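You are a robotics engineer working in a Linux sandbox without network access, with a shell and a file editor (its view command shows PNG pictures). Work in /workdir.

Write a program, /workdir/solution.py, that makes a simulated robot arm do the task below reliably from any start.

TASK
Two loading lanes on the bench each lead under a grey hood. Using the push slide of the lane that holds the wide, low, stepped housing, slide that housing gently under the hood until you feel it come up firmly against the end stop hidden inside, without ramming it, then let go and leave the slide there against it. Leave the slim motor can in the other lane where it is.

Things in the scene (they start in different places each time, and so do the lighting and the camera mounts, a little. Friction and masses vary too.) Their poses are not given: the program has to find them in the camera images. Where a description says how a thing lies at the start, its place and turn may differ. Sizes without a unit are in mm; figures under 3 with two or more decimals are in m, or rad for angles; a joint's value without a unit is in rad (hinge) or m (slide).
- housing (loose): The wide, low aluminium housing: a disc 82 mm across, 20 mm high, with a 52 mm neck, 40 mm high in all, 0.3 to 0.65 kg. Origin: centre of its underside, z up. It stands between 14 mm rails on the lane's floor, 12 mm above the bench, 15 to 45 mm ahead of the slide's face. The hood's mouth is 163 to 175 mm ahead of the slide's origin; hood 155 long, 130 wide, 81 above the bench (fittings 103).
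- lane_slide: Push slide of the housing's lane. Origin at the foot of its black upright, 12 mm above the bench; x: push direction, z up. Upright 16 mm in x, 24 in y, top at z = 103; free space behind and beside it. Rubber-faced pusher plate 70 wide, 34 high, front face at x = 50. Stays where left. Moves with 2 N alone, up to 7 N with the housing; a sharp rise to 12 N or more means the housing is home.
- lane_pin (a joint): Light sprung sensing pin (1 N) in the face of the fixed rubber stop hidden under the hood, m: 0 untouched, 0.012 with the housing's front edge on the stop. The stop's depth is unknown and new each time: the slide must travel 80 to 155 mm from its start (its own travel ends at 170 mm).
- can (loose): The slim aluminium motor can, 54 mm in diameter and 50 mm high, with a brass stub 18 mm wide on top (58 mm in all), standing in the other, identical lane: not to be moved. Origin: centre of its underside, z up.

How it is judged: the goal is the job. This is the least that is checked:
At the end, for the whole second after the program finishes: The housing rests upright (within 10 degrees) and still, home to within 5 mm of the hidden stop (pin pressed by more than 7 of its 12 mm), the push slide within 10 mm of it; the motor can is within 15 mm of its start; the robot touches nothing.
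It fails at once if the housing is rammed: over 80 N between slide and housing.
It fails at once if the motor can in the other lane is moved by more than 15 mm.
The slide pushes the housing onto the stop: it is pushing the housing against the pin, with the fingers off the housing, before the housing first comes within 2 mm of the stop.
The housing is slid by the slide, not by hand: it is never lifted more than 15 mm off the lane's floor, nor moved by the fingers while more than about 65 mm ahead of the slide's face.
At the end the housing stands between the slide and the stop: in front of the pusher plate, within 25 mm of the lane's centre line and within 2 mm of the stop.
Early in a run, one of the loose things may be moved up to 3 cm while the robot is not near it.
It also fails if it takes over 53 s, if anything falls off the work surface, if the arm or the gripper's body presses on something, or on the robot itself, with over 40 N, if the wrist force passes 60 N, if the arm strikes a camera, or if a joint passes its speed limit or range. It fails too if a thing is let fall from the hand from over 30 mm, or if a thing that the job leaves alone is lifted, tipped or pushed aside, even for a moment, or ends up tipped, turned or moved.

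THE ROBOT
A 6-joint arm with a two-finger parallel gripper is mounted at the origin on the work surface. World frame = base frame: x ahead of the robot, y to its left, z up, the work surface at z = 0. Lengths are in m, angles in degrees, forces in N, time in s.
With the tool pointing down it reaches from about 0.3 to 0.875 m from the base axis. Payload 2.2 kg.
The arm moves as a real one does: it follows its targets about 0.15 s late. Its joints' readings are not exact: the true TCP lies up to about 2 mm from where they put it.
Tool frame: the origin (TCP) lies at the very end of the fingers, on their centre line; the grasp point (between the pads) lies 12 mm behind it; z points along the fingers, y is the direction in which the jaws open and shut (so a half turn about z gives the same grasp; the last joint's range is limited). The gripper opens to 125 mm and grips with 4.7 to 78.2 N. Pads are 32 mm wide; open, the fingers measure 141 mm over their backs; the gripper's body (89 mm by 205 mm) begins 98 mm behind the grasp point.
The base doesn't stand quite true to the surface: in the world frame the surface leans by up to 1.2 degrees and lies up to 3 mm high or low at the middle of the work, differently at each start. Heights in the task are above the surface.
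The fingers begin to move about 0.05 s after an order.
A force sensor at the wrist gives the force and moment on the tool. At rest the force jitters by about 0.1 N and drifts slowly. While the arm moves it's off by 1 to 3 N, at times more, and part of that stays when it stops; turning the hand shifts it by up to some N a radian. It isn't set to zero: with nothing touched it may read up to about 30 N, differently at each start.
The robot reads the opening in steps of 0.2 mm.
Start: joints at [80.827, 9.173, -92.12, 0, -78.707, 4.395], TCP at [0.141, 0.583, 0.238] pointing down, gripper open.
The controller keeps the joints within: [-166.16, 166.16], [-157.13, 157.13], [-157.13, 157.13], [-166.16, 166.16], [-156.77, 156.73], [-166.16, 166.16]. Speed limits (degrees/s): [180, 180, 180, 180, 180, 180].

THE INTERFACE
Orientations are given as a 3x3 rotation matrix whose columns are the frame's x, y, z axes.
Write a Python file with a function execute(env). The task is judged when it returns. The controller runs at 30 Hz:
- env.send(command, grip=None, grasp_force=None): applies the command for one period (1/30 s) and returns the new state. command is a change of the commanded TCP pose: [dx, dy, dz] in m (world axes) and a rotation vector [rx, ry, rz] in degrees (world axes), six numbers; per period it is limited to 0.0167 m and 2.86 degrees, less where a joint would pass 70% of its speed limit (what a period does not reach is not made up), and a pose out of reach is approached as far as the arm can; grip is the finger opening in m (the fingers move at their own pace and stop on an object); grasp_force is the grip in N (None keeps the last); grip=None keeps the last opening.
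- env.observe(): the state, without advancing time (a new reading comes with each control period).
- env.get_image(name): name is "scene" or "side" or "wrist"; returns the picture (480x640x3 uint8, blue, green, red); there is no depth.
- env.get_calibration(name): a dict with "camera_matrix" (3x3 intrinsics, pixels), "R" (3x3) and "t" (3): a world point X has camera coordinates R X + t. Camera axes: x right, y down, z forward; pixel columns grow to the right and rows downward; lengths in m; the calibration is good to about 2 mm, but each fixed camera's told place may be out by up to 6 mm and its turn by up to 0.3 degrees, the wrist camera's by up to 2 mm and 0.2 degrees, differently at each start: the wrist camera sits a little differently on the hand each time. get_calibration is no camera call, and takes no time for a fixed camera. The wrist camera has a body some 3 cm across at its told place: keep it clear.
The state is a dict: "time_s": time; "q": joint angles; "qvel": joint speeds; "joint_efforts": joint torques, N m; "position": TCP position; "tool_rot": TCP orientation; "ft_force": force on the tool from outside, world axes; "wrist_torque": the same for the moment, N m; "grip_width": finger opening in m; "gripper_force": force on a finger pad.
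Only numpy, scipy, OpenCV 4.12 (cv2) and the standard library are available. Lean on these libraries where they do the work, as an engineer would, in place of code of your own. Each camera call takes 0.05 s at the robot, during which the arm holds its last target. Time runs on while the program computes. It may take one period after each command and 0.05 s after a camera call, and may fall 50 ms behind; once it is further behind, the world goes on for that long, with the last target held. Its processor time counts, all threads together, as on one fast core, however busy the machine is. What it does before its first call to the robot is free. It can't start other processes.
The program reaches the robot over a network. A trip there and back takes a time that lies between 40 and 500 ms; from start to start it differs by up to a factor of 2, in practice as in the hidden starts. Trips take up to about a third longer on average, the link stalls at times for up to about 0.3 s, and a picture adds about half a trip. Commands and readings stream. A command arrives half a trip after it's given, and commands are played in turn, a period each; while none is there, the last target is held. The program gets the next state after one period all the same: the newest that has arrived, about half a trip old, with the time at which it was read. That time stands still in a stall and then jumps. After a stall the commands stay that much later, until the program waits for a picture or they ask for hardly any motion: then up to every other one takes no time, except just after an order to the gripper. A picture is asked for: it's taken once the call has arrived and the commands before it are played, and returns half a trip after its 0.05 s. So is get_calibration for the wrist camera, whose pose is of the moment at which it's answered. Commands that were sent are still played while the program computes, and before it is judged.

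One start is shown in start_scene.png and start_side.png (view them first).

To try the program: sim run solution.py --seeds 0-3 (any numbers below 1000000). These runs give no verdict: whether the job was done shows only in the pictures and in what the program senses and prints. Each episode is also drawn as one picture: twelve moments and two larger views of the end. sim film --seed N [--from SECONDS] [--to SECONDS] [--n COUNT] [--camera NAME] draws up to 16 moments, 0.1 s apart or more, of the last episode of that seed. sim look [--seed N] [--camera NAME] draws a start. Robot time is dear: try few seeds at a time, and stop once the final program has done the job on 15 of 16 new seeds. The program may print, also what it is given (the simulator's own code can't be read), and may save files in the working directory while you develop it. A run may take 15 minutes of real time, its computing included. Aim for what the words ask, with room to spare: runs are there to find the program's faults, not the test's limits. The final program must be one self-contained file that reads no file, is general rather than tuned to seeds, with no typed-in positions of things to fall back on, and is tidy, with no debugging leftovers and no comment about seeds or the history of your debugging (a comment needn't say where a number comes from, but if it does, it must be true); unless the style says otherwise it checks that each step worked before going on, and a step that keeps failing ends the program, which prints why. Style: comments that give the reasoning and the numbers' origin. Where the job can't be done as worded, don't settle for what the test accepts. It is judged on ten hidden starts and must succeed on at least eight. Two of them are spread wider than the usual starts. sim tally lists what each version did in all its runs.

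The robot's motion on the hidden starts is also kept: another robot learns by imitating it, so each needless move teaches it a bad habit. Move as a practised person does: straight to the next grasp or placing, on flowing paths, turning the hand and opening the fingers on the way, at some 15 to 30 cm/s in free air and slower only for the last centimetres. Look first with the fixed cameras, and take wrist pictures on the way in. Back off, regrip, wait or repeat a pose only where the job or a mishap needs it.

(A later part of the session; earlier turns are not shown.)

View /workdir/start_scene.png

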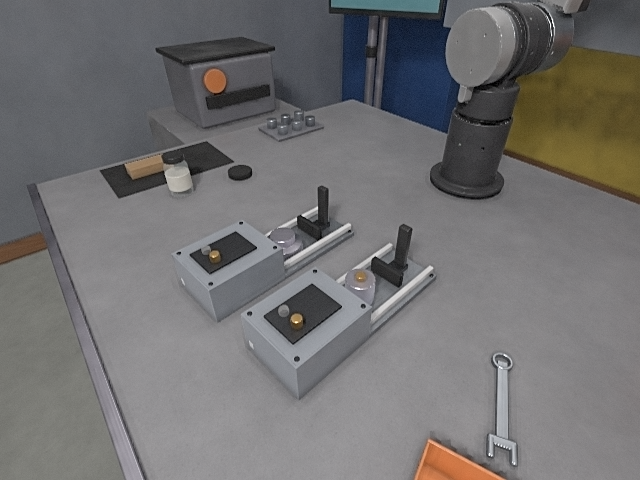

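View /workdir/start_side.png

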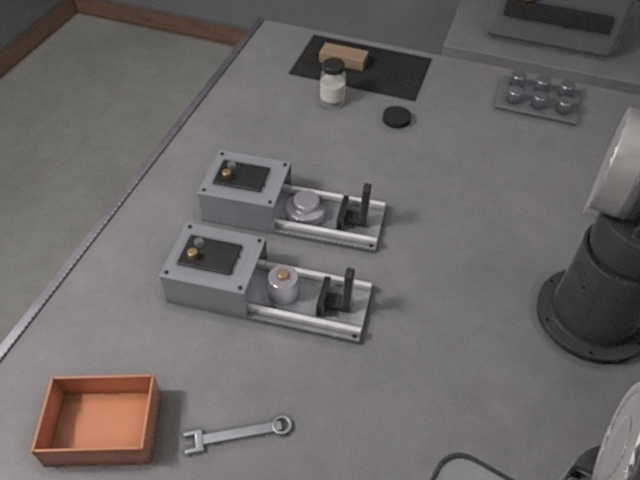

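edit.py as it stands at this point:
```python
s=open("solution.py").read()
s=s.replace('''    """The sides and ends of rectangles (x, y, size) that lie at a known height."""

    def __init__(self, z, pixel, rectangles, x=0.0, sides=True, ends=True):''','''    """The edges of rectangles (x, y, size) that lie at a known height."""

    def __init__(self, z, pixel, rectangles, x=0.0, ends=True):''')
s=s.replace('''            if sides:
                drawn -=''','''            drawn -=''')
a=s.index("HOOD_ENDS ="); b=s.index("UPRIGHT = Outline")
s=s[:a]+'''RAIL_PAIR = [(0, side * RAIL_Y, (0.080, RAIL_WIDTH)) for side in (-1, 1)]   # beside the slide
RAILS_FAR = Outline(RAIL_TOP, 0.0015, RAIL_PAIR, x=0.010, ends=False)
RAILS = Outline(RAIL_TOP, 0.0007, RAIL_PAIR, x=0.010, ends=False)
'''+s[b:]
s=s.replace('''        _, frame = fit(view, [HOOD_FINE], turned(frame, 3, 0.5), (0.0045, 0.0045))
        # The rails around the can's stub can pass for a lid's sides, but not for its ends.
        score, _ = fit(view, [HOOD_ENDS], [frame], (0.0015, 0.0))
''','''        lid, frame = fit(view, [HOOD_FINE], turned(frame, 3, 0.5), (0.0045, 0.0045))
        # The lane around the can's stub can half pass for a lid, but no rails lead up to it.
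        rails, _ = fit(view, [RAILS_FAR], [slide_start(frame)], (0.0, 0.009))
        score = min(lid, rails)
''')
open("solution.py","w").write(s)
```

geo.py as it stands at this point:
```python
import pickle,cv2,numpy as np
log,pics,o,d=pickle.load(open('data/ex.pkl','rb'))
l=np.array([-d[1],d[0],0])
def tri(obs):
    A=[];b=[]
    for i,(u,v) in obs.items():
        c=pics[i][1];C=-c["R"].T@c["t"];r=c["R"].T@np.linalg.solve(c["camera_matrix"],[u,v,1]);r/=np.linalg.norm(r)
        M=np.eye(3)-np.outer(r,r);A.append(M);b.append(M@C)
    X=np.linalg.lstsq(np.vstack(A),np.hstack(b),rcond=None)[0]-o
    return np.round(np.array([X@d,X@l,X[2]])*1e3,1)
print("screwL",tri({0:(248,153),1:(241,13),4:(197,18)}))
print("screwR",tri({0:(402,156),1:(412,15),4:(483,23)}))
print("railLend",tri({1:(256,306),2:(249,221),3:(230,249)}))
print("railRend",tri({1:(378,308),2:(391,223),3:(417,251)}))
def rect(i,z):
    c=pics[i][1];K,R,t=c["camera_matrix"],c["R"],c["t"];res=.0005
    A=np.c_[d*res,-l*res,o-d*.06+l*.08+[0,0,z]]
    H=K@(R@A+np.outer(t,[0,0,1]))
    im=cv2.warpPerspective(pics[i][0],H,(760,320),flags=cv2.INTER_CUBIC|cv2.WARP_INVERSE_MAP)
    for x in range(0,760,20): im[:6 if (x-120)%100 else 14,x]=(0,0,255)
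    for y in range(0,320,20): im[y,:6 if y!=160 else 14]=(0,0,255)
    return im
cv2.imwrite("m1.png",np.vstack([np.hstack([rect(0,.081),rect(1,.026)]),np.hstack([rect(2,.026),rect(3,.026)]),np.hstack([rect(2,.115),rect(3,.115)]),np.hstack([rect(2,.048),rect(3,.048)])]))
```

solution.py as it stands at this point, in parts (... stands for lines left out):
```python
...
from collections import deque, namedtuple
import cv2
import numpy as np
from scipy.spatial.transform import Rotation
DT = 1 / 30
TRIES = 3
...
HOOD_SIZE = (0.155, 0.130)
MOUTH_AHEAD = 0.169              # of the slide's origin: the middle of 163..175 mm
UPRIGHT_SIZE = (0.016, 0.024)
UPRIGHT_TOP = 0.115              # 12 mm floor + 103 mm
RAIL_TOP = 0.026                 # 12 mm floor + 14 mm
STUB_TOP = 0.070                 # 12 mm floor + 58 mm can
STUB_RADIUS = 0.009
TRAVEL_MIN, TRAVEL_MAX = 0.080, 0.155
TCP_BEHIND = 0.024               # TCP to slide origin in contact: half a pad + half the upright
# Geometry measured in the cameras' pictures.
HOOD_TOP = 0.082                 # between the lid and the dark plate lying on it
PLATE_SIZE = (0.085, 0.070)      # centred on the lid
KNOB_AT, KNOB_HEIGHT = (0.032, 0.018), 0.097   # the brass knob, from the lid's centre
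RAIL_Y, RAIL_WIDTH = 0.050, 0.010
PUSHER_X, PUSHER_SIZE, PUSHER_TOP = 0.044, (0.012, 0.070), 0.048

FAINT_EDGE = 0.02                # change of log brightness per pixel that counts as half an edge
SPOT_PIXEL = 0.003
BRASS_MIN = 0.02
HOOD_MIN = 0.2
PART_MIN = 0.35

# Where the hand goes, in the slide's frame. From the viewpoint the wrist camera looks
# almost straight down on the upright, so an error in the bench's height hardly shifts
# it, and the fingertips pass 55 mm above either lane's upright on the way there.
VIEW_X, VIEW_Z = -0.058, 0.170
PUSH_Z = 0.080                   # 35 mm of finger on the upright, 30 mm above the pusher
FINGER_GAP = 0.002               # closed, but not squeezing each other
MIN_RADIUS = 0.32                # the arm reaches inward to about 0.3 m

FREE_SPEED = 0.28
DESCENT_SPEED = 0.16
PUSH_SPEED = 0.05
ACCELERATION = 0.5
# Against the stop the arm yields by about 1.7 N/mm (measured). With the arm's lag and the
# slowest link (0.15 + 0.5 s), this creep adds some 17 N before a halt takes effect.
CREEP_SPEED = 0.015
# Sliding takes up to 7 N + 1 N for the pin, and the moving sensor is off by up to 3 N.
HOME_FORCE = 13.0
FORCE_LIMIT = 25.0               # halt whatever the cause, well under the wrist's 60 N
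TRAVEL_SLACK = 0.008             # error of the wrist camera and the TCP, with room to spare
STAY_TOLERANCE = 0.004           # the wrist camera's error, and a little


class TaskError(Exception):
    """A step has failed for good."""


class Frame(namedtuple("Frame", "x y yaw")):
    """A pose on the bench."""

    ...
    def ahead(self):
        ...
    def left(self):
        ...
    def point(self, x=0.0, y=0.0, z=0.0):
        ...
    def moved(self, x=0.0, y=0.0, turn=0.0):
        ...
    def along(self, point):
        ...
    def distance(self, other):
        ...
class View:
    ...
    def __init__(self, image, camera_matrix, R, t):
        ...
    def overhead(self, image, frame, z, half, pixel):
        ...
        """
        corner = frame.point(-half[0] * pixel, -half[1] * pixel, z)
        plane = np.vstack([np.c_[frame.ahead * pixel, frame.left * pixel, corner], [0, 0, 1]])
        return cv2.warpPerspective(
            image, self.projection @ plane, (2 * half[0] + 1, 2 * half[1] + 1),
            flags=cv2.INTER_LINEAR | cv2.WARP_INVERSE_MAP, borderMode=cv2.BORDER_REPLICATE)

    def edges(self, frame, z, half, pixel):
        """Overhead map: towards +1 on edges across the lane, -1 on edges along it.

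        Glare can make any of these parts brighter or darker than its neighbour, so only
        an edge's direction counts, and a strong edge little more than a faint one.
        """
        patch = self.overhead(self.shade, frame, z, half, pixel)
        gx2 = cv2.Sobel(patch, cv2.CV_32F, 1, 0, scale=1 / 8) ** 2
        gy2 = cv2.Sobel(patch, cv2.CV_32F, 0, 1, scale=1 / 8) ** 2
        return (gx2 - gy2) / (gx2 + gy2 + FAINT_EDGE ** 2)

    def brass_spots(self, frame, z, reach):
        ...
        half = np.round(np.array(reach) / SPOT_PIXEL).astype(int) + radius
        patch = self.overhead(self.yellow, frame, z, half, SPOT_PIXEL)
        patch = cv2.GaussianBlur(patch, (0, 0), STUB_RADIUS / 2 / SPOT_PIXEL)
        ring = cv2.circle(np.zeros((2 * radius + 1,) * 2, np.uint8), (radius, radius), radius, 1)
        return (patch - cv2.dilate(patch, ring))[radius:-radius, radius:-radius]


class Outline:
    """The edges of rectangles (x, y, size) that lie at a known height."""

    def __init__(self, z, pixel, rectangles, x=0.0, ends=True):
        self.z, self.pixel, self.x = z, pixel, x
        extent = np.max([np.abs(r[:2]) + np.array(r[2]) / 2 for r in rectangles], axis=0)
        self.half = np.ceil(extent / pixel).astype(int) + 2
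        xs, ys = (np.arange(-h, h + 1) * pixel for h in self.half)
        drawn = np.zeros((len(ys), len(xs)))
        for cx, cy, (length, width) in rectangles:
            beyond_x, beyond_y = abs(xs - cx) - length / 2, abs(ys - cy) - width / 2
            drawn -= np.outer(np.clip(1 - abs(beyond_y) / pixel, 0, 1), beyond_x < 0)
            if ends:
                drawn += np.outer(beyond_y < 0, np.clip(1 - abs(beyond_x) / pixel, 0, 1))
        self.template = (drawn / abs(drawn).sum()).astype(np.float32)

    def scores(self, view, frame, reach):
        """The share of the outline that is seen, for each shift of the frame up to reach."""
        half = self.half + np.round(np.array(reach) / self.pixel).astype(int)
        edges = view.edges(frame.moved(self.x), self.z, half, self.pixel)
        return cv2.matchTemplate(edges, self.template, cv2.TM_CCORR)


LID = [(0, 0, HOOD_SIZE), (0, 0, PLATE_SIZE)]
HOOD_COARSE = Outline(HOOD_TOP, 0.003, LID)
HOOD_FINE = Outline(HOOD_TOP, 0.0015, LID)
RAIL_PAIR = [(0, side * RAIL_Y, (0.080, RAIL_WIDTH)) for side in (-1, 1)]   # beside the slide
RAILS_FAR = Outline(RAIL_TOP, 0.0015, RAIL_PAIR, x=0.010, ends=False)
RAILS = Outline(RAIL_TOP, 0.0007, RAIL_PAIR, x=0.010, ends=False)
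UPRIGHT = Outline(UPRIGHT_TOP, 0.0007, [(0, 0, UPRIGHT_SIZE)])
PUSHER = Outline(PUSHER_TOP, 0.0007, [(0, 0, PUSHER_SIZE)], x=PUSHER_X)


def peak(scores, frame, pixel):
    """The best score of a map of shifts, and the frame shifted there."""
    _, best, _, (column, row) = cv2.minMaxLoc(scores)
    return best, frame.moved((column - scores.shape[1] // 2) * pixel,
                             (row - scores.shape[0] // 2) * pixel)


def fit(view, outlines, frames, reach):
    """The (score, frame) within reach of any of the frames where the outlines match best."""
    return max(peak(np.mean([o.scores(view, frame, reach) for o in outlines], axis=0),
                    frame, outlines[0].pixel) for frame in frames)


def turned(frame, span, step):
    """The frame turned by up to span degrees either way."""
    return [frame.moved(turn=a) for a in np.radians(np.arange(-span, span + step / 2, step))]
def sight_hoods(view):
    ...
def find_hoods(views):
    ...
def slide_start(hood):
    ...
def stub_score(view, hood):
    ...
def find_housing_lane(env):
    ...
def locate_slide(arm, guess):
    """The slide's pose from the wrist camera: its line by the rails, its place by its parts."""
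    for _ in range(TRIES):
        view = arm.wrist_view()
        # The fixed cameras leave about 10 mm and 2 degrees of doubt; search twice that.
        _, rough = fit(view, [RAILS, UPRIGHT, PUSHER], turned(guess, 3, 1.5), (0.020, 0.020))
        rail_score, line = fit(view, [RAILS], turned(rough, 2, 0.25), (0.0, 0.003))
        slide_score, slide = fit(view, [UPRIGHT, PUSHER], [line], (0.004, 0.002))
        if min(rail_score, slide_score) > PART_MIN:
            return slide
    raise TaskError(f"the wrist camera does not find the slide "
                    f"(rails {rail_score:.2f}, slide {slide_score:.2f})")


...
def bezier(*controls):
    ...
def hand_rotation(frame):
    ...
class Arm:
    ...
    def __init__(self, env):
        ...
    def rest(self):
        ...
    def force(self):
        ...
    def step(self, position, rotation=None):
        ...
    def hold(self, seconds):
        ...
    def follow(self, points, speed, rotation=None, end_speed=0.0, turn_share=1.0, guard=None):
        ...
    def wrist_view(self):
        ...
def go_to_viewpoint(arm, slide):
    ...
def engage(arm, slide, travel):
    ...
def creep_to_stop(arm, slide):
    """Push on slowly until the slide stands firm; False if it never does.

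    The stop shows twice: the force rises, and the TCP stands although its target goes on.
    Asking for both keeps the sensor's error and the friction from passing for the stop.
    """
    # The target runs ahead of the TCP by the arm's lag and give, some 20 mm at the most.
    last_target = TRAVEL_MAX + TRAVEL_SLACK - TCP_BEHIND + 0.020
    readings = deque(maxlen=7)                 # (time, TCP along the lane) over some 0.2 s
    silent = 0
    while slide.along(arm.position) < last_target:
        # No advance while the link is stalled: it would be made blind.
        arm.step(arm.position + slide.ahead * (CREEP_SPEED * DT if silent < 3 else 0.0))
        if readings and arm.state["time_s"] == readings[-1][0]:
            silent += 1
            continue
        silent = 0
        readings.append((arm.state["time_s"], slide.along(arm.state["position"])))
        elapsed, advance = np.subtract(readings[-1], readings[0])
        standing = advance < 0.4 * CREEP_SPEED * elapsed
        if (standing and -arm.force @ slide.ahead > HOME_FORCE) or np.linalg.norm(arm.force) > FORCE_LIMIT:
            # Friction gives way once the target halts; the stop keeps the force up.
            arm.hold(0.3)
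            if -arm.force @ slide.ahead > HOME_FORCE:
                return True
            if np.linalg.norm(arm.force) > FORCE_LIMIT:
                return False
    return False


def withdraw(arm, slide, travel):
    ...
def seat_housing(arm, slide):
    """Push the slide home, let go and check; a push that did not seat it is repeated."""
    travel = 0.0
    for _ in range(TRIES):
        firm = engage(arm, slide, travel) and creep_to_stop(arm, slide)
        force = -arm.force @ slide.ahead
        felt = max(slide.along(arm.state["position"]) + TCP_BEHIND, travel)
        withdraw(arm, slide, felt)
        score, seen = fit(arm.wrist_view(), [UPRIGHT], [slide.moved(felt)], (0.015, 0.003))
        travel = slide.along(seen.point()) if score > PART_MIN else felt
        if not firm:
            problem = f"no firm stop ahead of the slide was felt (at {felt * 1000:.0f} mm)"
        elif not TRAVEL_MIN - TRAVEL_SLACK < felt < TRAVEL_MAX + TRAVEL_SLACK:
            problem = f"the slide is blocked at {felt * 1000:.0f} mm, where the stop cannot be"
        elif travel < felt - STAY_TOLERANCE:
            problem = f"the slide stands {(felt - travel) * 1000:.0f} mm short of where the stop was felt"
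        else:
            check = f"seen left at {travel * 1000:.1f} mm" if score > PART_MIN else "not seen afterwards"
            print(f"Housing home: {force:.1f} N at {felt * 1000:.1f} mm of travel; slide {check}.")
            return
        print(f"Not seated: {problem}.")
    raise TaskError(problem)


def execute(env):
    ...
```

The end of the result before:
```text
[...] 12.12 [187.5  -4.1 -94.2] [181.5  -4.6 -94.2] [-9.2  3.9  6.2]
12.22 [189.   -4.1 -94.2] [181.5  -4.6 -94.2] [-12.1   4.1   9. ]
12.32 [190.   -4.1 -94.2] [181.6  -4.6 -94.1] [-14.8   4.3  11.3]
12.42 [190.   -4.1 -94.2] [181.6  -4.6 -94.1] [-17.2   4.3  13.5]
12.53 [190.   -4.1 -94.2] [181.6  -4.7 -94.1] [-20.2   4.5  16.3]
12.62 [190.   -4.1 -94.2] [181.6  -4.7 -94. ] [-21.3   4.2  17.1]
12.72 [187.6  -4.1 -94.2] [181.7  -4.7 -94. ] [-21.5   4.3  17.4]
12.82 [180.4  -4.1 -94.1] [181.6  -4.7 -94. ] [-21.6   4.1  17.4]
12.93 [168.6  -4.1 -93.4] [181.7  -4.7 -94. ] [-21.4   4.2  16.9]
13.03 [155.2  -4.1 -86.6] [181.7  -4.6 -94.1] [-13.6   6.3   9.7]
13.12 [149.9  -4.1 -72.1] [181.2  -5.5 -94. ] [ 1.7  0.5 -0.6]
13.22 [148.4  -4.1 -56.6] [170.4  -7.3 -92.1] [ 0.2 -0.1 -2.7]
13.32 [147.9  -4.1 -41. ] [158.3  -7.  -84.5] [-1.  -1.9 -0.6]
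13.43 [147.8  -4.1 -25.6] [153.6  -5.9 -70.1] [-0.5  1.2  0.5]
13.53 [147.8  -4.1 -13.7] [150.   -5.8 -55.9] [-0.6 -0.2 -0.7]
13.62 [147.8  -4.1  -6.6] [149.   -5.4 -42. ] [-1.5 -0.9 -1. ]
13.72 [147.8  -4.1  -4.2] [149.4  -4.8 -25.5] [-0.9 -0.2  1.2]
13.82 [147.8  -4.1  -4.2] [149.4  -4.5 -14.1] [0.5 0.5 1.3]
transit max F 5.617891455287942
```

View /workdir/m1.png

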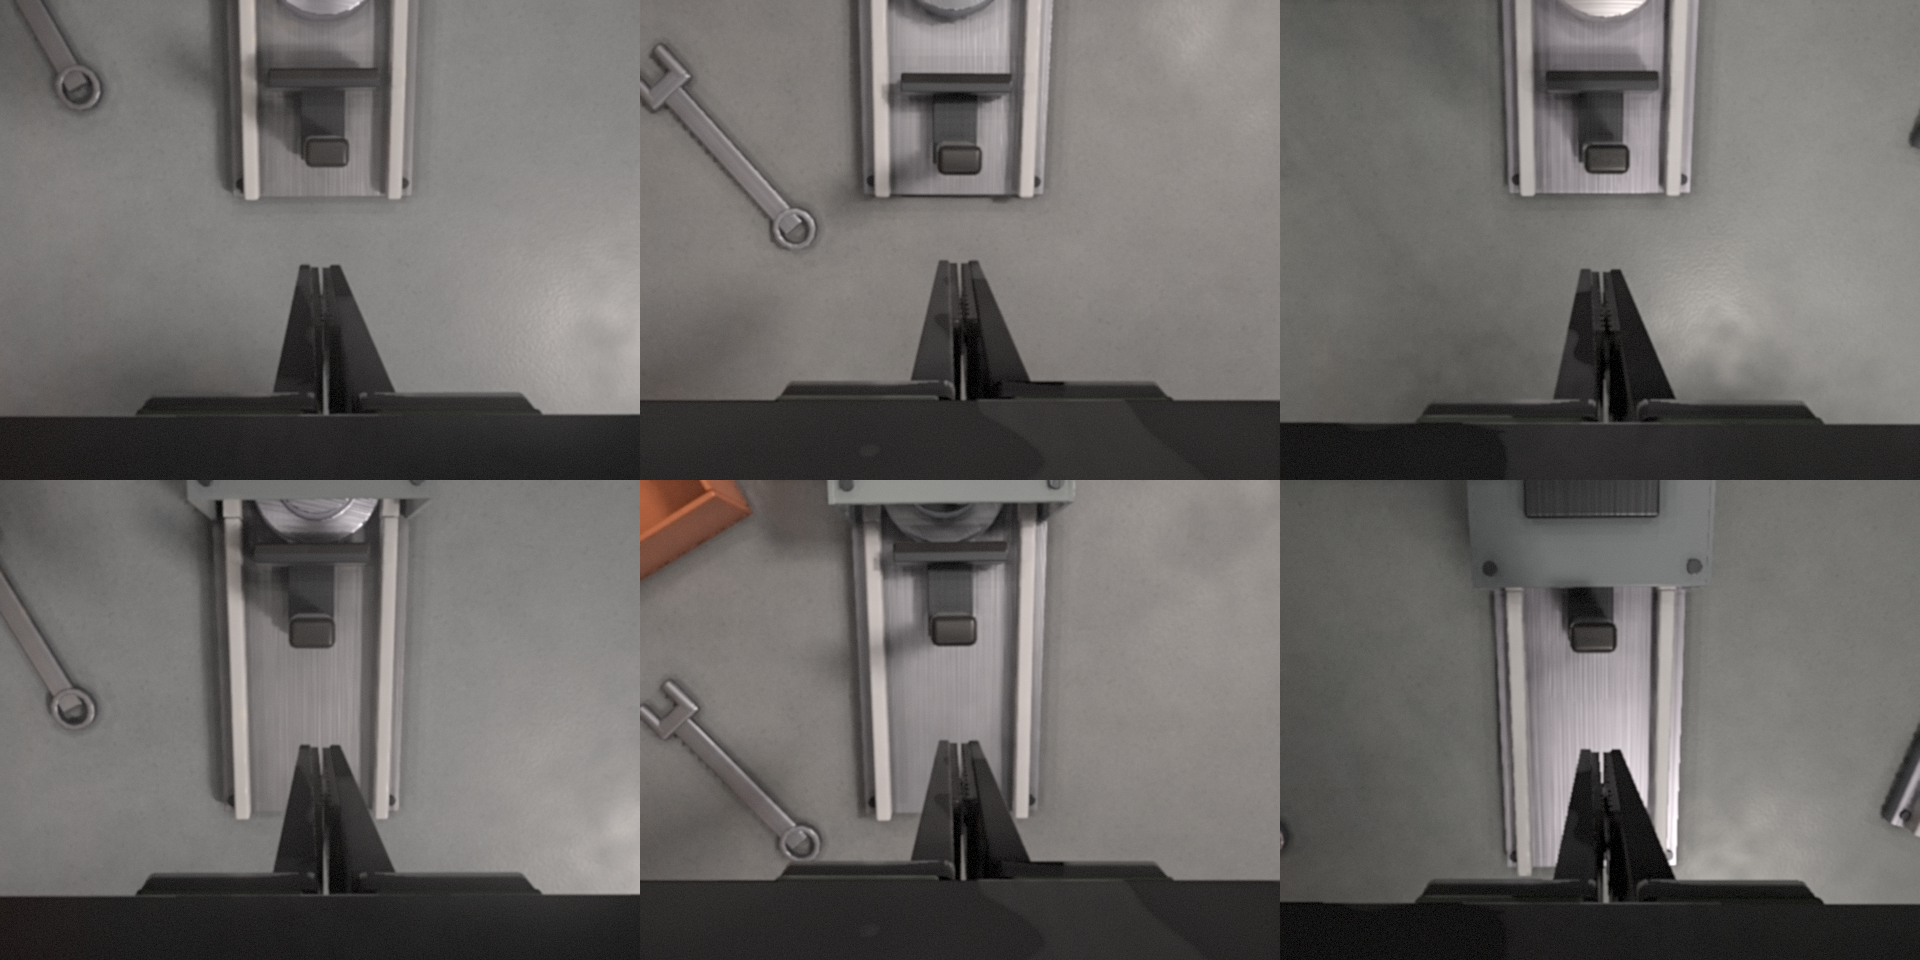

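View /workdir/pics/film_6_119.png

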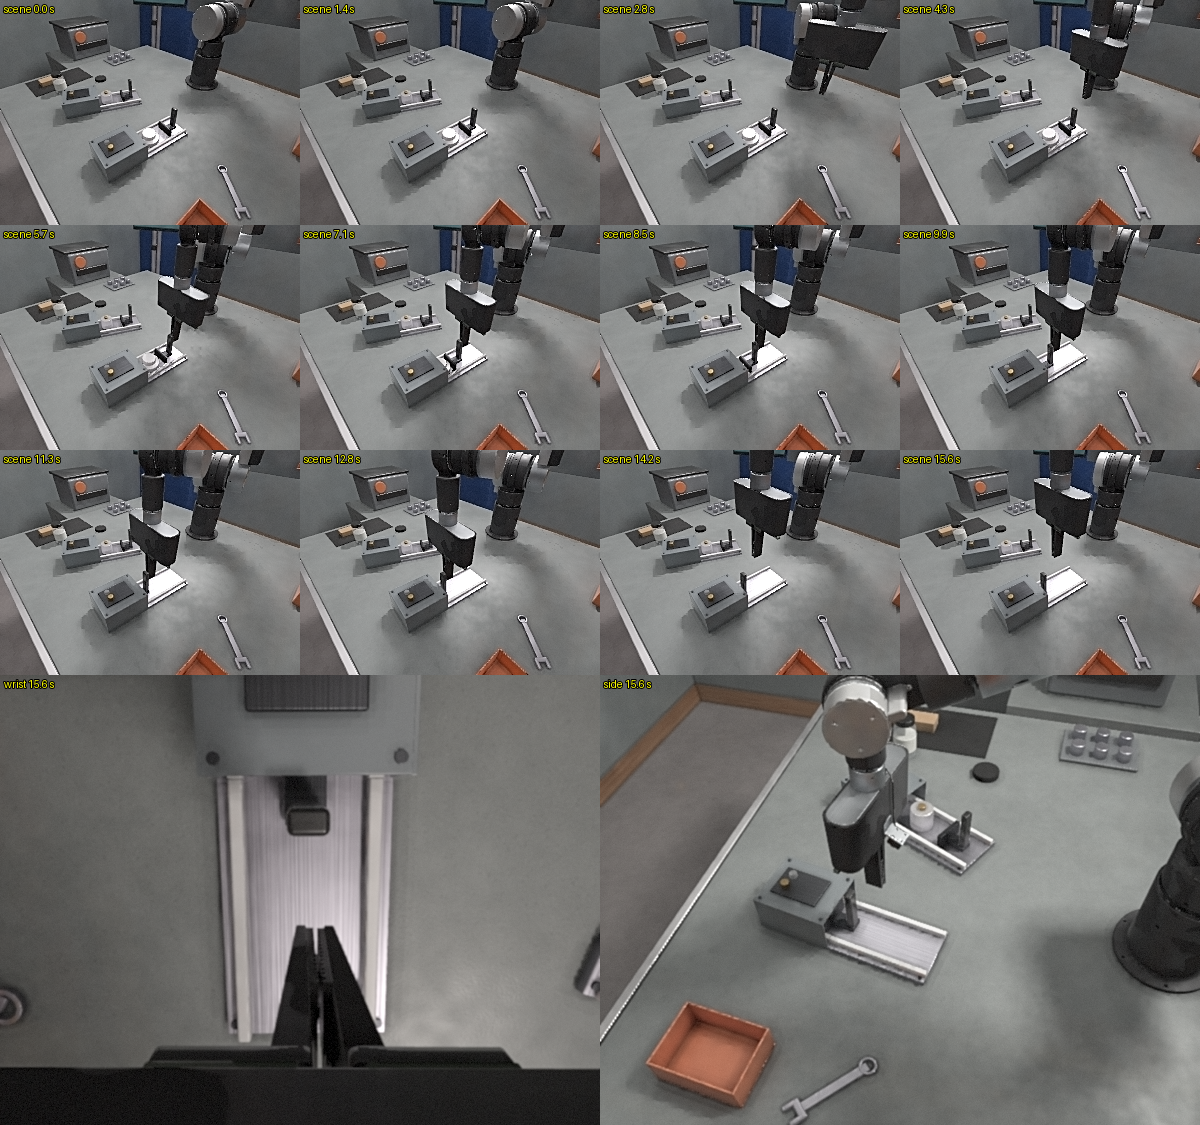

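```bash
cd /workdir; cat > edit.py <<'E'
s=open("solution.py").read()
def rep(a,b):
    global s
    assert a in s,a
    s=s.replace(a,b)
a=s.index("FAINT_EDGE ="); b=s.index("# Where the hand goes")
s=s[:a]+'''# Vision. The scores quoted were measured in the cameras' pictures under varied lighting.
FAINT_EDGE = 0.02                # change of log brightness per pixel that counts as half an edge
SPOT_PIXEL = 0.003               # a third of the stub's radius
BRASS_MIN = 0.02                 # the stub scores 0.035 or more, the housing 0.013 or less
HOOD_MIN = 0.2                   # hoods score 0.23 to 0.67, other things up to 0.16
PART_MIN = 0.35                  # the rails and the slide's parts score about 0.6 or more

'''+s[b:]
a=s.index("FREE_SPEED ="); b=s.index("class TaskError")
s=s[:a]+'''FREE_SPEED = 0.28
DESCENT_SPEED = 0.16
PUSH_SPEED = 0.05                # meets the upright and the housing with a few N
ACCELERATION = 0.5
# Against the stop the arm yields by about 2 N/mm (measured). With the arm's lag and the
# slowest link (0.15 + 0.5 s), this creep adds some 16 N before a halt takes effect.
CREEP_SPEED = 0.012
HALT_FORCE = 9.0                 # above the 7 N of sliding and the pin's 1 N
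HOME_FORCE = 13.0                # the task's 12 N, and 1 N for the sensor
FORCE_LIMIT = 25.0               # halt whatever the cause, well under the wrist's 60 N
TRAVEL_SLACK = 0.008             # the wrist camera's error and the TCP's, twice over
STAY_TOLERANCE = 0.007           # felt and seen travel differ by up to about 4 mm (measured)


'''+s[b:]
rep('''    # The target runs ahead of the TCP by the arm's lag and give, some 20 mm at the most.
    last_target = TRAVEL_MAX + TRAVEL_SLACK - TCP_BEHIND + 0.020
''','''    farthest = TRAVEL_MAX + TRAVEL_SLACK - TCP_BEHIND
''')
rep('''    while slide.along(arm.position) < last_target:
''','''    # The target runs ahead of the TCP by the arm's lag and give, some 20 mm at the most.
    while slide.along(arm.state["position"]) < farthest and slide.along(arm.position) < farthest + 0.020:
''')
rep("slide.ahead > HOME_FORCE) or","slide.ahead > HALT_FORCE) or")
rep("# Friction gives way once the target halts; the stop keeps the force up.","# The commands still under way press on: only the stop turns them into force.")
rep('''        withdraw(arm, slide, felt)
''','''        withdraw(arm, slide, felt)
        if felt >= TRAVEL_MAX + TRAVEL_SLACK:
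            raise TaskError("no stop was felt within the slide's travel")
''')
rep("elif not TRAVEL_MIN - TRAVEL_SLACK < felt < TRAVEL_MAX + TRAVEL_SLACK:","elif felt < TRAVEL_MIN - TRAVEL_SLACK:")
rep("where the stop cannot be","short of any possible stop")
rep('''        # The fixed cameras leave about 10 mm and 2 degrees of doubt; search twice that.''','''        # The fixed cameras leave about 10 mm and 1.5 degrees of doubt; search twice that.''')
open("solution.py","w").write(s)
E
python3 edit.py
python3 - <<'E'
import pickle,cv2,numpy as np
from solution import *
log,pics,o,d=pickle.load(open('data/ex.pkl','rb'))
g=Frame(.47814,-.13816,.1789).moved(.088)
for i in(4,5):
    v=View(pics[i][0],**pics[i][1]);sc,f=fit(v,[PUSHER],[g],(.006,.003));print("pusher",i,sc,g.along(f.point()))
E
sim run solution.py --seeds 2000-2003
```

```text
pusher 4 0.6543152332305908 0.004200000000000071
pusher 5 0.6854759454727173 0.003500000000000084
seed 2000: ran (13.63 s, 0.13 s of it while the program computed)
  peaks (forces smoothed over 0.04 s; joint_speed as a share of its limit): {'wrist_N': 20.71, 'joint_speed': 0.27}
  printed:
    Housing home: 16.2 N at 90.7 mm of travel; slide seen left at 88.6 mm.
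seed 2001: ran (16.82 s, 0.13 s of it while the program computed)
  peaks (forces smoothed over 0.04 s; joint_speed as a share of its limit): {'wrist_N': 21.79, 'joint_speed': 0.28}
  printed:
    Housing home: 17.0 N at 128.6 mm of travel; slide seen left at 141.9 mm.
seed 2002: ran (15.71 s, 0.14 s of it while the program computed)
  peaks (forces smoothed over 0.04 s; joint_speed as a share of its limit): {'wrist_N': 22.9, 'joint_speed': 0.28}
  printed:
    Housing home: 16.7 N at 113.9 mm of travel; slide seen left at 113.2 mm.
seed 2003: ran (16.77 s, 0.13 s of it while the program computed)
  peaks (forces smoothed over 0.04 s; joint_speed as a share of its limit): {'wrist_N': 19.97, 'joint_speed': 0.28}
  printed:
    Housing home: 15.8 N at 126.2 mm of travel; slide seen left at 124.8 mm.
seed 2000 drawn, picture: /workdir/pics/film_10_2000.png
seed 2001 drawn, picture: /workdir/pics/film_10_2001.png
seed 2002 drawn, picture: /workdir/pics/film_10_2002.png
seed 2003 drawn, picture: /workdir/pics/film_10_2003.png
4 run
```

View /workdir/pics/film_10_2001.png

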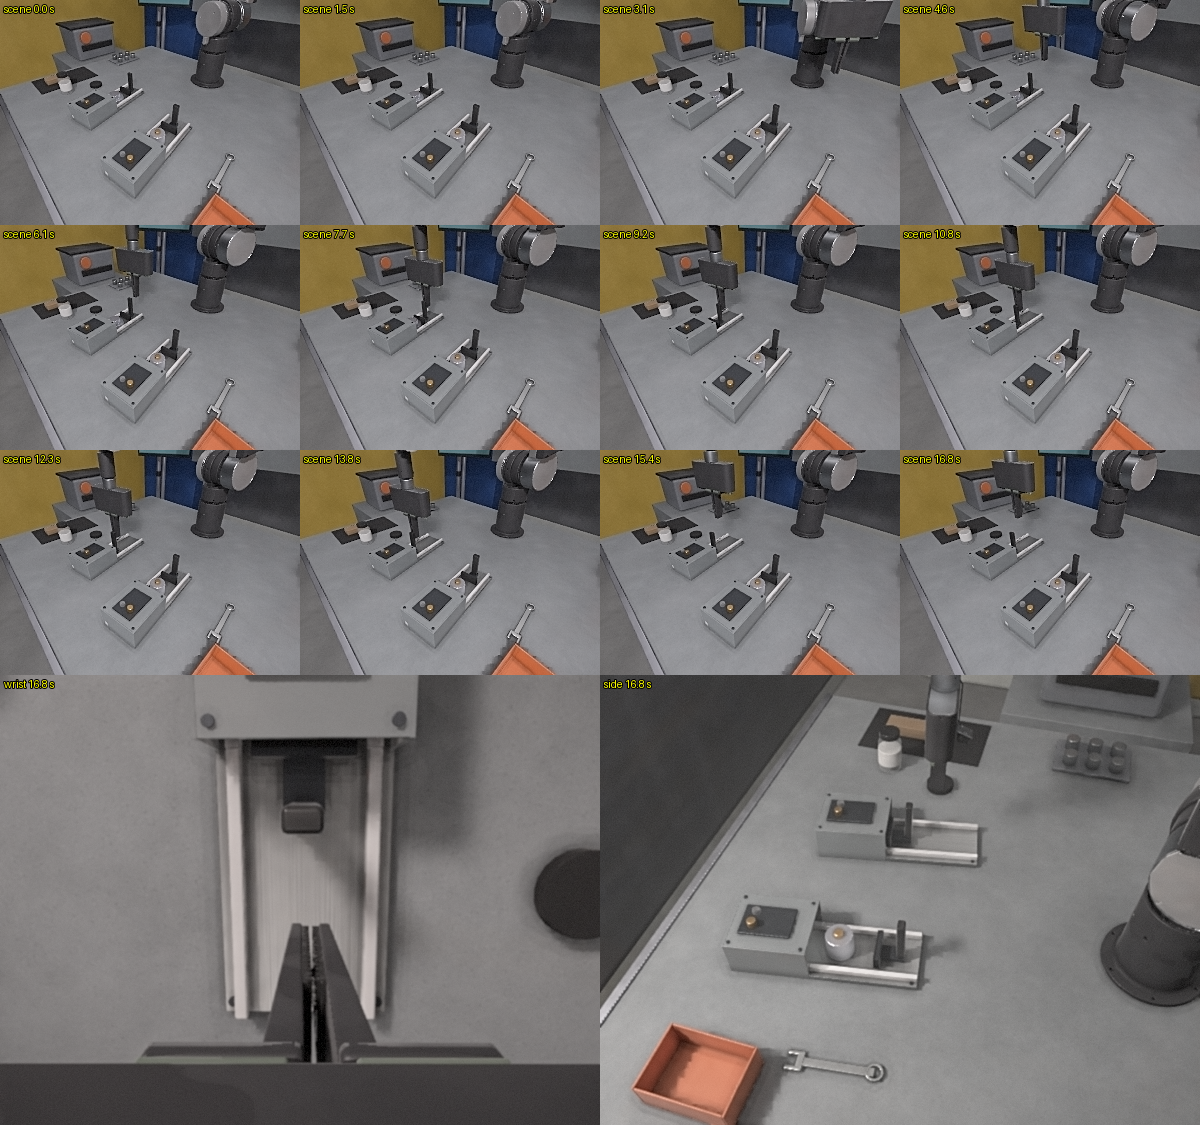

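```bash
cd /workdir; cat > edit.py <<'E'
s=open("solution.py").read()
def rep(a,b):
    global s
    assert a in s,a
    s=s.replace(a,b)
a=s.index("class Outline:"); b=s.index("    def scores(")
s=s[:a]+'''class Outline:
    """The edges of rectangles (x, y, size) that lie at a known height.

    Along the sides of the rectangles in `bare` there must be no edge.
    """

    def __init__(self, z, pixel, rectangles, x=0.0, ends=True, bare=()):
        self.z, self.pixel, self.x = z, pixel, x
        extent = np.max([np.abs(r[:2]) + np.array(r[2]) / 2 for r in (*rectangles, *bare)], axis=0)
        self.half = np.ceil(extent / pixel).astype(int) + 2
        xs, ys = (np.arange(-h, h + 1) * pixel for h in self.half)

        def draw(cx, cy, size, with_ends):
            beyond_x, beyond_y = abs(xs - cx) - size[0] / 2, abs(ys - cy) - size[1] / 2
            across = np.outer(beyond_y < 0, np.clip(1 - abs(beyond_x) / pixel, 0, 1))
            along = np.outer(np.clip(1 - abs(beyond_y) / pixel, 0, 1), beyond_x < 0)
            return across * with_ends - along

        wanted = sum(draw(*r, ends) for r in rectangles)
        unwanted = sum(draw(*r, False) for r in bare)
        self.template = ((wanted - unwanted) / abs(wanted).sum()).astype(np.float32)

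'''+s[b:]
rep('''UPRIGHT = Outline(UPRIGHT_TOP, 0.0007, [(0, 0, UPRIGHT_SIZE)])
''','''# From above, the bar from upright to pusher looks as wide as the upright's top;
# only the upright has bare floor behind it.
UPRIGHT = Outline(UPRIGHT_TOP, 0.0007, [(0, 0, UPRIGHT_SIZE)], bare=[(-UPRIGHT_SIZE[0], 0, UPRIGHT_SIZE)])
''')
open("solution.py","w").write(s)
E
python3 edit.py; cat solution.py wrap.txt > dev.py; sim run dev.py --seeds 2001
cat > t2.py <<'E'
import pickle,glob,numpy as np
from solution import *
g=pickle.load(open(sorted(glob.glob("data/g_*"))[0],"rb"));c=g["wrist"][1];s=g["state"]
cR=c["R"]@s["tool_rot"];ct=c["R"]@s["position"]+c["t"]
OLD=Outline(UPRIGHT_TOP,.0007,[(0,0,UPRIGHT_SIZE)])
for f in sorted(glob.glob("data/r_*")):
    log,pics=pickle.load(open(f,"rb"))
    for p in pics:
        if p[0]!="wrist":continue
        st=p[3];R=cR@st["tool_rot"].T;v=View(p[1],c["camera_matrix"],R,ct-R@st["position"])
        x=st["tool_rot"][:,0];fr=Frame(*st["position"][:2],np.arctan2(x[1],x[0])).moved(.058)
        for O in(OLD,UPRIGHT):
            pr=O.scores(v,fr,(.025,.010)).max(0);i=pr.argmax();m=pr.copy();m[max(i-7,0):i+8]=-1
            print(f"{pr[i]:.2f} at {(i-len(pr)//2)*.7:5.1f}, next {m.max():.2f}",end="   |   ")
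        print()
E
python3 t2.py
```

```text
seed 2001: ran (16.88 s, 0.17 s of it while the program computed)
  peaks (forces smoothed over 0.04 s; joint_speed as a share of its limit): {'wrist_N': 21.51, 'joint_speed': 0.28}
  printed:
    Housing home: 16.3 N at 128.9 mm of travel; slide seen left at 126.8 mm.
    [(0.79, 0.4239, -0.2112, 9.25), (0.97, 0.424, -0.2119, 10.25), (0.73, 0.4239, -0.2112, 10.25), (0.69, 0.5482, -0.1859, 10.25)]
    /workdir/data/r_1799215467.268.pkl
seed 2001 drawn, picture: /workdir/pics/film_11_2001.png
1 run
0.68 at   0.0, next 0.56   |   0.68 at   0.0, next 0.64   |   
0.66 at  -1.4, next 0.53   |   0.58 at  -1.4, next 0.46   |   
0.64 at  -4.9, next 0.54   |   0.82 at  -4.2, next 0.53   |   
0.67 at   0.7, next 0.60   |   0.63 at   0.7, next 0.58   |   
0.66 at  -3.5, next 0.62   |   0.76 at  -3.5, next 0.71   |   
0.77 at  11.9, next 0.65   |   0.69 at  11.9, next 0.62   |   
0.48 at  17.5, next 0.43   |   0.54 at -19.6, next 0.49   |   
0.71 at  -1.4, next 0.59   |   0.72 at  -1.4, next 0.51   |
```

```bash
cd /workdir; cat >> t2.py <<'E'
tiles=[]
for f in sorted(glob.glob("data/r_*")):
    log,pics=pickle.load(open(f,"rb"))
    for p in pics:
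        if p[0]!="wrist":continue
        st=p[3];R=cR@st["tool_rot"].T;v=View(p[1],c["camera_matrix"],R,ct-R@st["position"])
        x=st["tool_rot"][:,0];fr=Frame(*st["position"][:2],np.arctan2(x[1],x[0])).moved(.058)
        a=v.overhead(p[1],fr,.115,(70,45),.0007);e=v.edges(fr,.115,(70,45),.0007)
        t=np.vstack([a,cv2.cvtColor((e*127+128).astype(np.uint8),cv2.COLOR_GRAY2BGR)])
        tiles.append(cv2.resize(t,None,fx=3,fy=3,interpolation=cv2.INTER_NEAREST))
cv2.imwrite("m1.png",np.vstack([np.hstack(tiles[:4]),np.hstack(tiles[4:8])]))
E
python3 t2.py >/dev/null
```

View /workdir/m1.png

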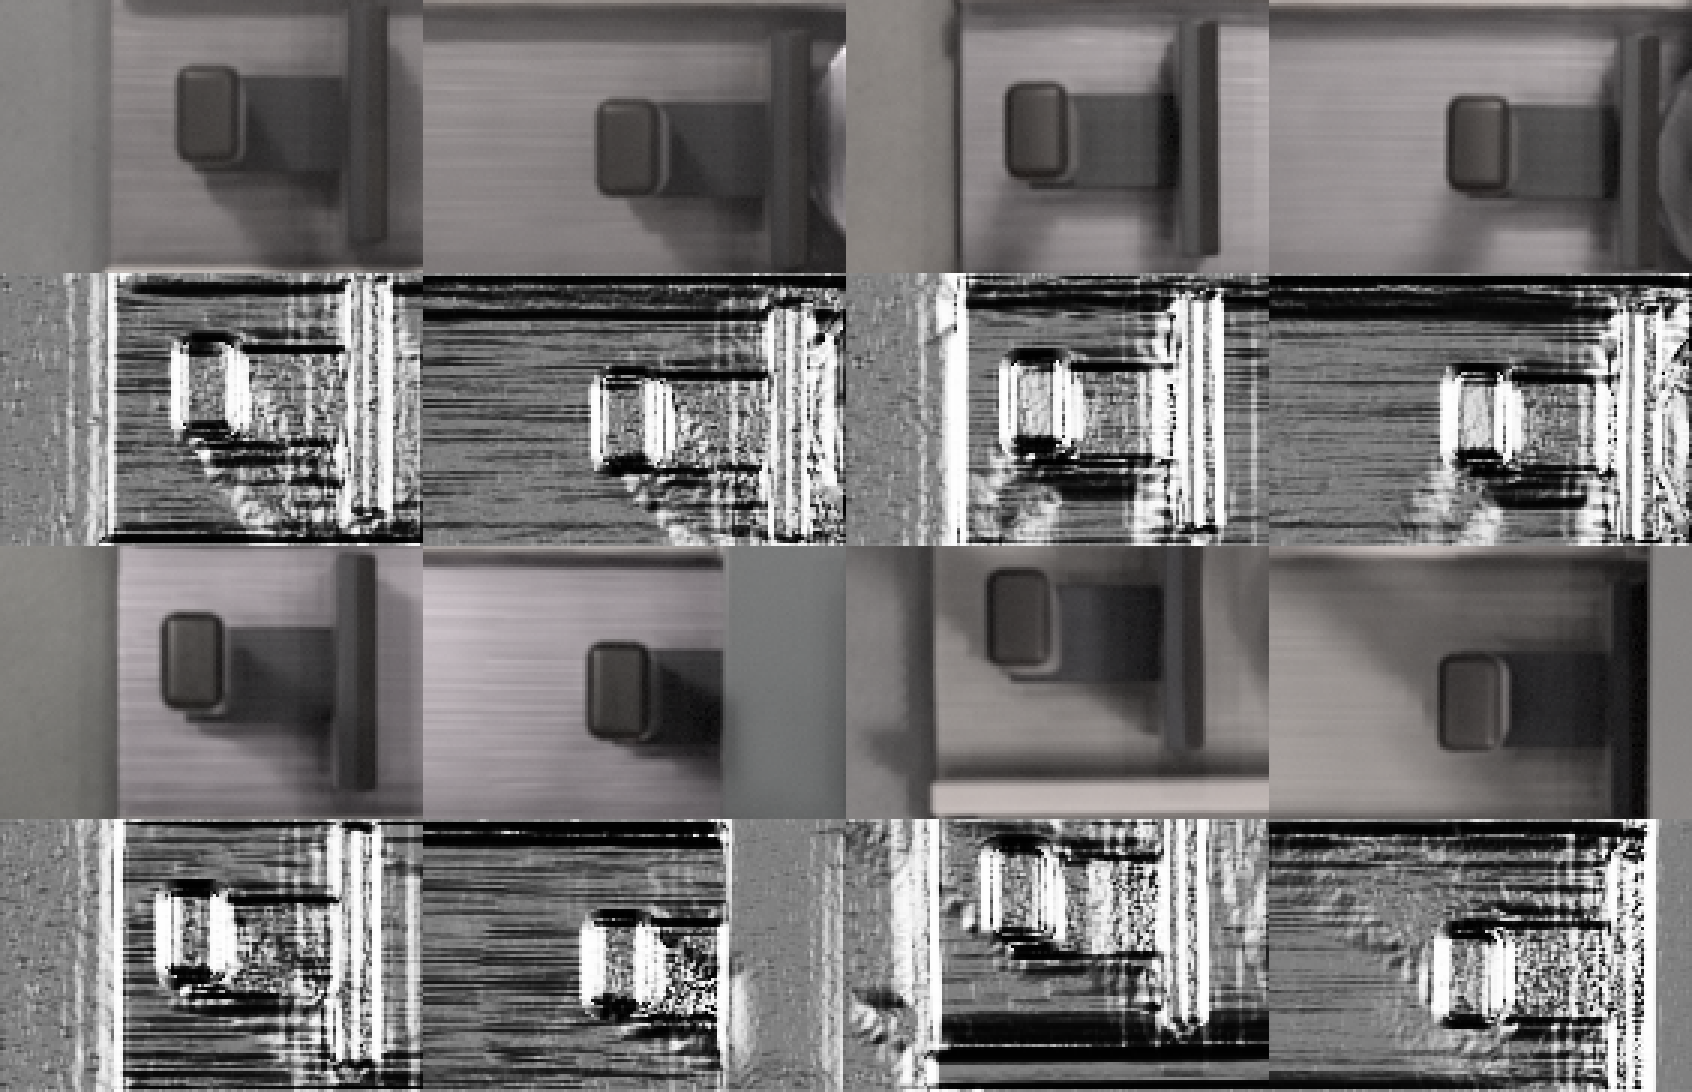

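```bash
cd /workdir; cat > t3.py <<'E'
import pickle,glob,numpy as np,solution
from solution import *
g=pickle.load(open(sorted(glob.glob("data/g_*"))[0],"rb"));c=g["wrist"][1];s=g["state"]
cR=c["R"]@s["tool_rot"];ct=c["R"]@s["position"]+c["t"]
V=[]
for f in sorted(glob.glob("data/r_*")):
    log,pics=pickle.load(open(f,"rb"))
    for p in pics:
        if p[0]!="wrist":continue
        st=p[3];R=cR@st["tool_rot"].T;v=View(p[1],c["camera_matrix"],R,ct-R@st["position"])
        x=st["tool_rot"][:,0];V.append((v,Frame(*st["position"][:2],np.arctan2(x[1],x[0])).moved(.058)))
log,pics,o,d=pickle.load(open('data/ex.pkl','rb'))
for i,x in((2,0),(5,.088)):V.append((View(pics[i][0],**pics[i][1]),Frame(.47814,-.13816,.1789).moved(x)))
def rep(S):
    _,b,_,(i,j)=cv2.minMaxLoc(S);m=S.copy();m[max(j-7,0):j+8,max(i-7,0):i+8]=-1
    return f"{b:.2f} ({(i-S.shape[1]//2)*.7:5.1f},{(j-S.shape[0]//2)*.7:5.1f}) {m.max():.2f}"
xs=np.arange(-26,27)*.7;ys=np.arange(-26,27)*.7
T=-np.outer(np.clip((12-abs(ys))/.7+.5,0,1),np.clip((xs+8)/.7+.5,0,1)).astype(np.float32)[:,:38]
for k,(v,fr) in enumerate(V):
    out=[]
    for fe in(.02,.05,.08):
        solution.FAINT_EDGE=fe;out.append(rep(UPRIGHT.scores(v,fr,(.025,.025))))
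    P=v.overhead(v.shade,fr,.115,(62,62),.0007)[:,:-15]
    out.append(rep(cv2.matchTemplate(P,T,cv2.TM_CCOEFF_NORMED)))
    if k%2==0:
      for fe in(.02,.05):
        solution.FAINT_EDGE=fe;out.append("all "+rep(np.mean([o.scores(v,fr,(.025,.025)) for o in(RAILS,UPRIGHT,PUSHER)],0)))
    print(" | ".join(out))
E
python3 t3.py
```

```text
0.68 (  0.0, -5.6) 0.64 | 0.62 (  0.0, -4.9) 0.43 | 0.56 (  0.0, -4.2) 0.32 | 0.86 (  0.0, -3.5) 0.72 | all 0.77 ( -0.7, -5.6) 0.48 | all 0.67 ( -0.7, -6.3) 0.40
0.58 ( -1.4,  2.8) 0.46 | 0.57 ( -1.4,  2.8) 0.32 | 0.51 ( -0.7,  2.8) 0.29 | 0.90 ( -0.7,  3.5) 0.72
0.82 ( -4.2,  0.0) 0.61 | 0.72 ( -4.9,  0.0) 0.54 | 0.63 ( -4.9,  0.0) 0.48 | 0.84 ( -4.2,  0.0) 0.70 | all 0.82 ( -4.9, -0.7) 0.58 | all 0.72 ( -4.9, -0.7) 0.50
0.63 (  0.7,  2.8) 0.58 | 0.62 (  0.7,  2.8) 0.45 | 0.56 (  0.7,  2.8) 0.40 | 0.87 (  0.0,  2.8) 0.72
0.76 ( -3.5, -4.2) 0.71 | 0.69 ( -3.5, -4.2) 0.55 | 0.62 ( -3.5, -4.2) 0.45 | 0.84 ( -3.5, -3.5) 0.71 | all 0.85 ( -4.2, -4.2) 0.54 | all 0.75 ( -4.2, -4.2) 0.45
0.69 ( 11.9,  4.9) 0.62 | 0.64 ( 11.9,  4.9) 0.59 | 0.57 ( 11.9,  4.9) 0.54 | 0.89 ( -2.8,  2.8) 0.76
0.79 ( -8.4,-14.0) 0.56 | 0.71 ( -9.1,-15.4) 0.47 | 0.63 ( -9.1,-14.0) 0.43 | 0.85 ( -9.1,-15.4) 0.79 | all 0.78 ( -9.1,-16.1) 0.59 | all 0.67 ( -9.1,-16.1) 0.49
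0.72 ( -1.4,  4.2) 0.51 | 0.68 ( -1.4,  4.2) 0.37 | 0.64 ( -1.4,  4.2) 0.30 | 0.84 ( 14.7,  3.5) 0.81
0.58 (  0.7,  0.7) 0.49 | 0.51 (  0.7,  0.0) 0.39 | 0.44 (  0.7,  0.7) 0.32 | 0.92 (  1.4,  0.7) 0.71 | all 0.73 (  0.0,  0.0) 0.50 | all 0.59 (  0.0,  0.0) 0.42
0.60 ( -0.7,  0.0) 0.39 | 0.55 ( -0.7,  0.0) 0.28 | 0.49 ( -0.7,  0.0) 0.23 | 0.93 (  0.0,  0.7) 0.66
```

```bash
cd /workdir; cat > edit.py <<'E'
s=open("solution.py").read()
def rep(a,b):
    global s
    assert a in s,a
    s=s.replace(a,b)
a=s.index("class Outline:"); b=s.index("def peak(")
s=s[:a]+'''class Outline:
    """The edges of rectangles (x, y, size) that lie at a known height."""

    def __init__(self, z, pixel, faint, rectangles, x=0.0, ends=True):
        self.z, self.pixel, self.faint, self.x = z, pixel, faint, x
        extent = np.max([np.abs(r[:2]) + np.array(r[2]) / 2 for r in rectangles], axis=0)
        self.half = np.ceil(extent / pixel).astype(int) + 2
        xs, ys = (np.arange(-h, h + 1) * pixel for h in self.half)
        drawn = np.zeros((len(ys), len(xs)))
        for cx, cy, (length, width) in rectangles:
            beyond_x, beyond_y = abs(xs - cx) - length / 2, abs(ys - cy) - width / 2
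            drawn -= np.outer(np.clip(1 - abs(beyond_y) / pixel, 0, 1), beyond_x < 0)
            if ends:
                drawn += np.outer(beyond_y < 0, np.clip(1 - abs(beyond_x) / pixel, 0, 1))
        self.template = (drawn / abs(drawn).sum()).astype(np.float32)

    def scores(self, view, frame, reach):
        """The share of the outline that is seen, for each shift of the frame up to reach."""
        half = self.half + np.round(np.array(reach) / self.pixel).astype(int)
        edges = view.edges(frame.moved(self.x), self.z, half, self.pixel, self.faint)
        return cv2.matchTemplate(edges, self.template, cv2.TM_CCORR)


class UprightBack:
    """The black upright's back half from above, with the lighter floor behind and beside it.

    By its edges alone the upright is much like the bar ahead of it, which looks as wide.
    """

    pixel = NEAR_PIXEL

    def __init__(self):
        self.half = np.round(np.array([0.010, 0.018]) / self.pixel).astype(int)
        xs, ys = (np.arange(-h, h + 1) * self.pixel for h in self.half)
        self.template = -np.outer(abs(ys) < UPRIGHT_SIZE[1] / 2, xs > 0).astype(np.float32)

    def scores(self, view, frame, reach):
        """Normalised correlation, for each shift of the frame up to reach."""
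        half = self.half + np.round(np.array(reach) / self.pixel).astype(int)
        back = frame.moved(-UPRIGHT_SIZE[0] / 2)
        patch = view.overhead(view.shade, back, UPRIGHT_TOP, half, self.pixel)
        return cv2.matchTemplate(patch, self.template, cv2.TM_CCOEFF_NORMED)


LID = [(0, 0, HOOD_SIZE), (0, 0, PLATE_SIZE)]
RAIL_PAIR = [(0, side * RAIL_Y, (0.080, RAIL_WIDTH)) for side in (-1, 1)]   # beside the slide
HOOD_COARSE = Outline(HOOD_TOP, 2 * FAR_PIXEL, FAR_FAINT, LID)
HOOD_FINE = Outline(HOOD_TOP, FAR_PIXEL, FAR_FAINT, LID)
RAILS_FAR = Outline(RAIL_TOP, FAR_PIXEL, FAR_FAINT, RAIL_PAIR, x=0.010, ends=False)
RAILS = Outline(RAIL_TOP, NEAR_PIXEL, NEAR_FAINT, RAIL_PAIR, x=0.010, ends=False)
PUSHER = Outline(PUSHER_TOP, NEAR_PIXEL, NEAR_FAINT, [(0, 0, PUSHER_SIZE)], x=PUSHER_X)
UPRIGHT = [Outline(UPRIGHT_TOP, NEAR_PIXEL, NEAR_FAINT, [(0, 0, UPRIGHT_SIZE)]), UprightBack()]


'''+s[b:]
rep("def edges(self, frame, z, half, pixel):","def edges(self, frame, z, half, pixel, faint):")
rep("FAINT_EDGE ** 2","faint ** 2")
rep('''FAINT_EDGE = 0.02                # change of log brightness per pixel that counts as half an edge
''','''FAR_PIXEL, NEAR_PIXEL = 0.0015, 0.0007   # about a fixed camera's and the wrist camera's pixel
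# The change of log brightness per pixel that counts as half an edge; it is larger from
# near by, where the floor's brush marks show.
FAR_FAINT, NEAR_FAINT = 0.02, 0.05
''')
rep("score about 0.6 or more","score about 0.5 or more")
rep("[RAILS, UPRIGHT, PUSHER], turned(guess, 3, 1.5), (0.020, 0.020)","[RAILS, PUSHER, *UPRIGHT], turned(guess, 3, 1.5), (0.024, 0.024)")
rep("about 10 mm and 1.5","about 12 mm and 1.5")
rep("[UPRIGHT, PUSHER], [line]","[PUSHER, *UPRIGHT], [line]")
rep("[UPRIGHT], [slide.moved(felt)], (0.015, 0.003)","UPRIGHT, [slide.moved(felt)], (0.015, 0.005)")
rep('''def fit(view, outlines, frames, reach):
    """The (score, frame) within reach of any of the frames where the outlines match best."""
    return max(peak(np.mean([o.scores(view, frame, reach) for o in outlines], axis=0),
                    frame, outlines[0].pixel) for frame in frames)''','''def fit(view, parts, frames, reach):
    """The (score, frame) within reach of any of the frames where the parts match best."""
    return max(peak(np.mean([part.scores(view, frame, reach) for part in parts], axis=0),
                    frame, parts[0].pixel) for frame in frames)''')
rep('''        travel = slide.along(seen.point()) if score > PART_MIN else felt
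''','''        # The slide cannot have gone on beyond the stop, so such a sighting is a mismatch.
        sighted = score > PART_MIN and slide.along(seen.point()) < felt + STAY_TOLERANCE
        travel = slide.along(seen.point()) if sighted else felt
''')
rep('''if score > PART_MIN else "not seen afterwards"''','''if sighted else "not seen afterwards"''')
open("solution.py","w").write(s)
E
python3 edit.py; sed -i '/^xs=/,$d' t3.py; cat >> t3.py <<'E'
for k,(v,fr) in enumerate(V):
    print(rep(np.mean([o.scores(v,fr,(.025,.025)) for o in UPRIGHT],0)),end=" | ")
    if k%2==0:
        print(rep(np.mean([o.scores(v,fr,(.025,.025)) for o in[RAILS,PUSHER,*UPRIGHT]],0)),end=" | ")
        class A: wrist_view=lambda s:v
        s0=locate_slide(A(),fr);rng=np.random.default_rng(0);E=[]
        for i in range(12):
            s=locate_slide(A(),s0.moved(*rng.uniform(-.02,.02,2),np.radians(rng.uniform(-3,3))));E.append([s.distance(s0)*1e3,abs(np.degrees(s.yaw-s0.yaw))])
        print(np.round(np.max(E,0),2),[round(fit(v,[p],[s0],(.001,.001))[0],2) for p in[RAILS,PUSHER,*UPRIGHT]],end="")
    print()
E
python3 t3.py
```

```text
0.75 (  0.0, -4.2) 0.53 | 0.70 ( -0.7, -6.3) 0.47 | [0.61 0.48] [0.51, 0.6, 0.61, 0.9]
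0.75 ( -1.4,  2.8) 0.48 | 
0.72 ( -4.2,  0.0) 0.46 | 0.71 ( -4.9, -0.7) 0.46 | [0.96 0.37] [0.84, 0.69, 0.6, 0.87]
0.74 (  0.0,  2.8) 0.48 | 
0.75 ( -4.2, -4.2) 0.50 | 0.77 ( -4.2, -4.2) 0.49 | [0.54 0.19] [0.82, 0.78, 0.62, 0.88]
0.76 ( -3.5,  2.8) 0.66 | 
0.74 ( -9.1,-15.4) 0.66 | 0.70 ( -9.1,-16.1) 0.48 | [0.57 0.48] [0.88, 0.64, 0.62, 0.85]
0.74 ( -1.4,  4.2) 0.61 | 
0.72 (  0.7,  0.7) 0.47 | 0.67 (  0.0,  0.0) 0.48 | [0.66 0.42] [0.85, 0.55, 0.52, 0.93]
0.73 ( -0.7,  0.0) 0.44 |
```

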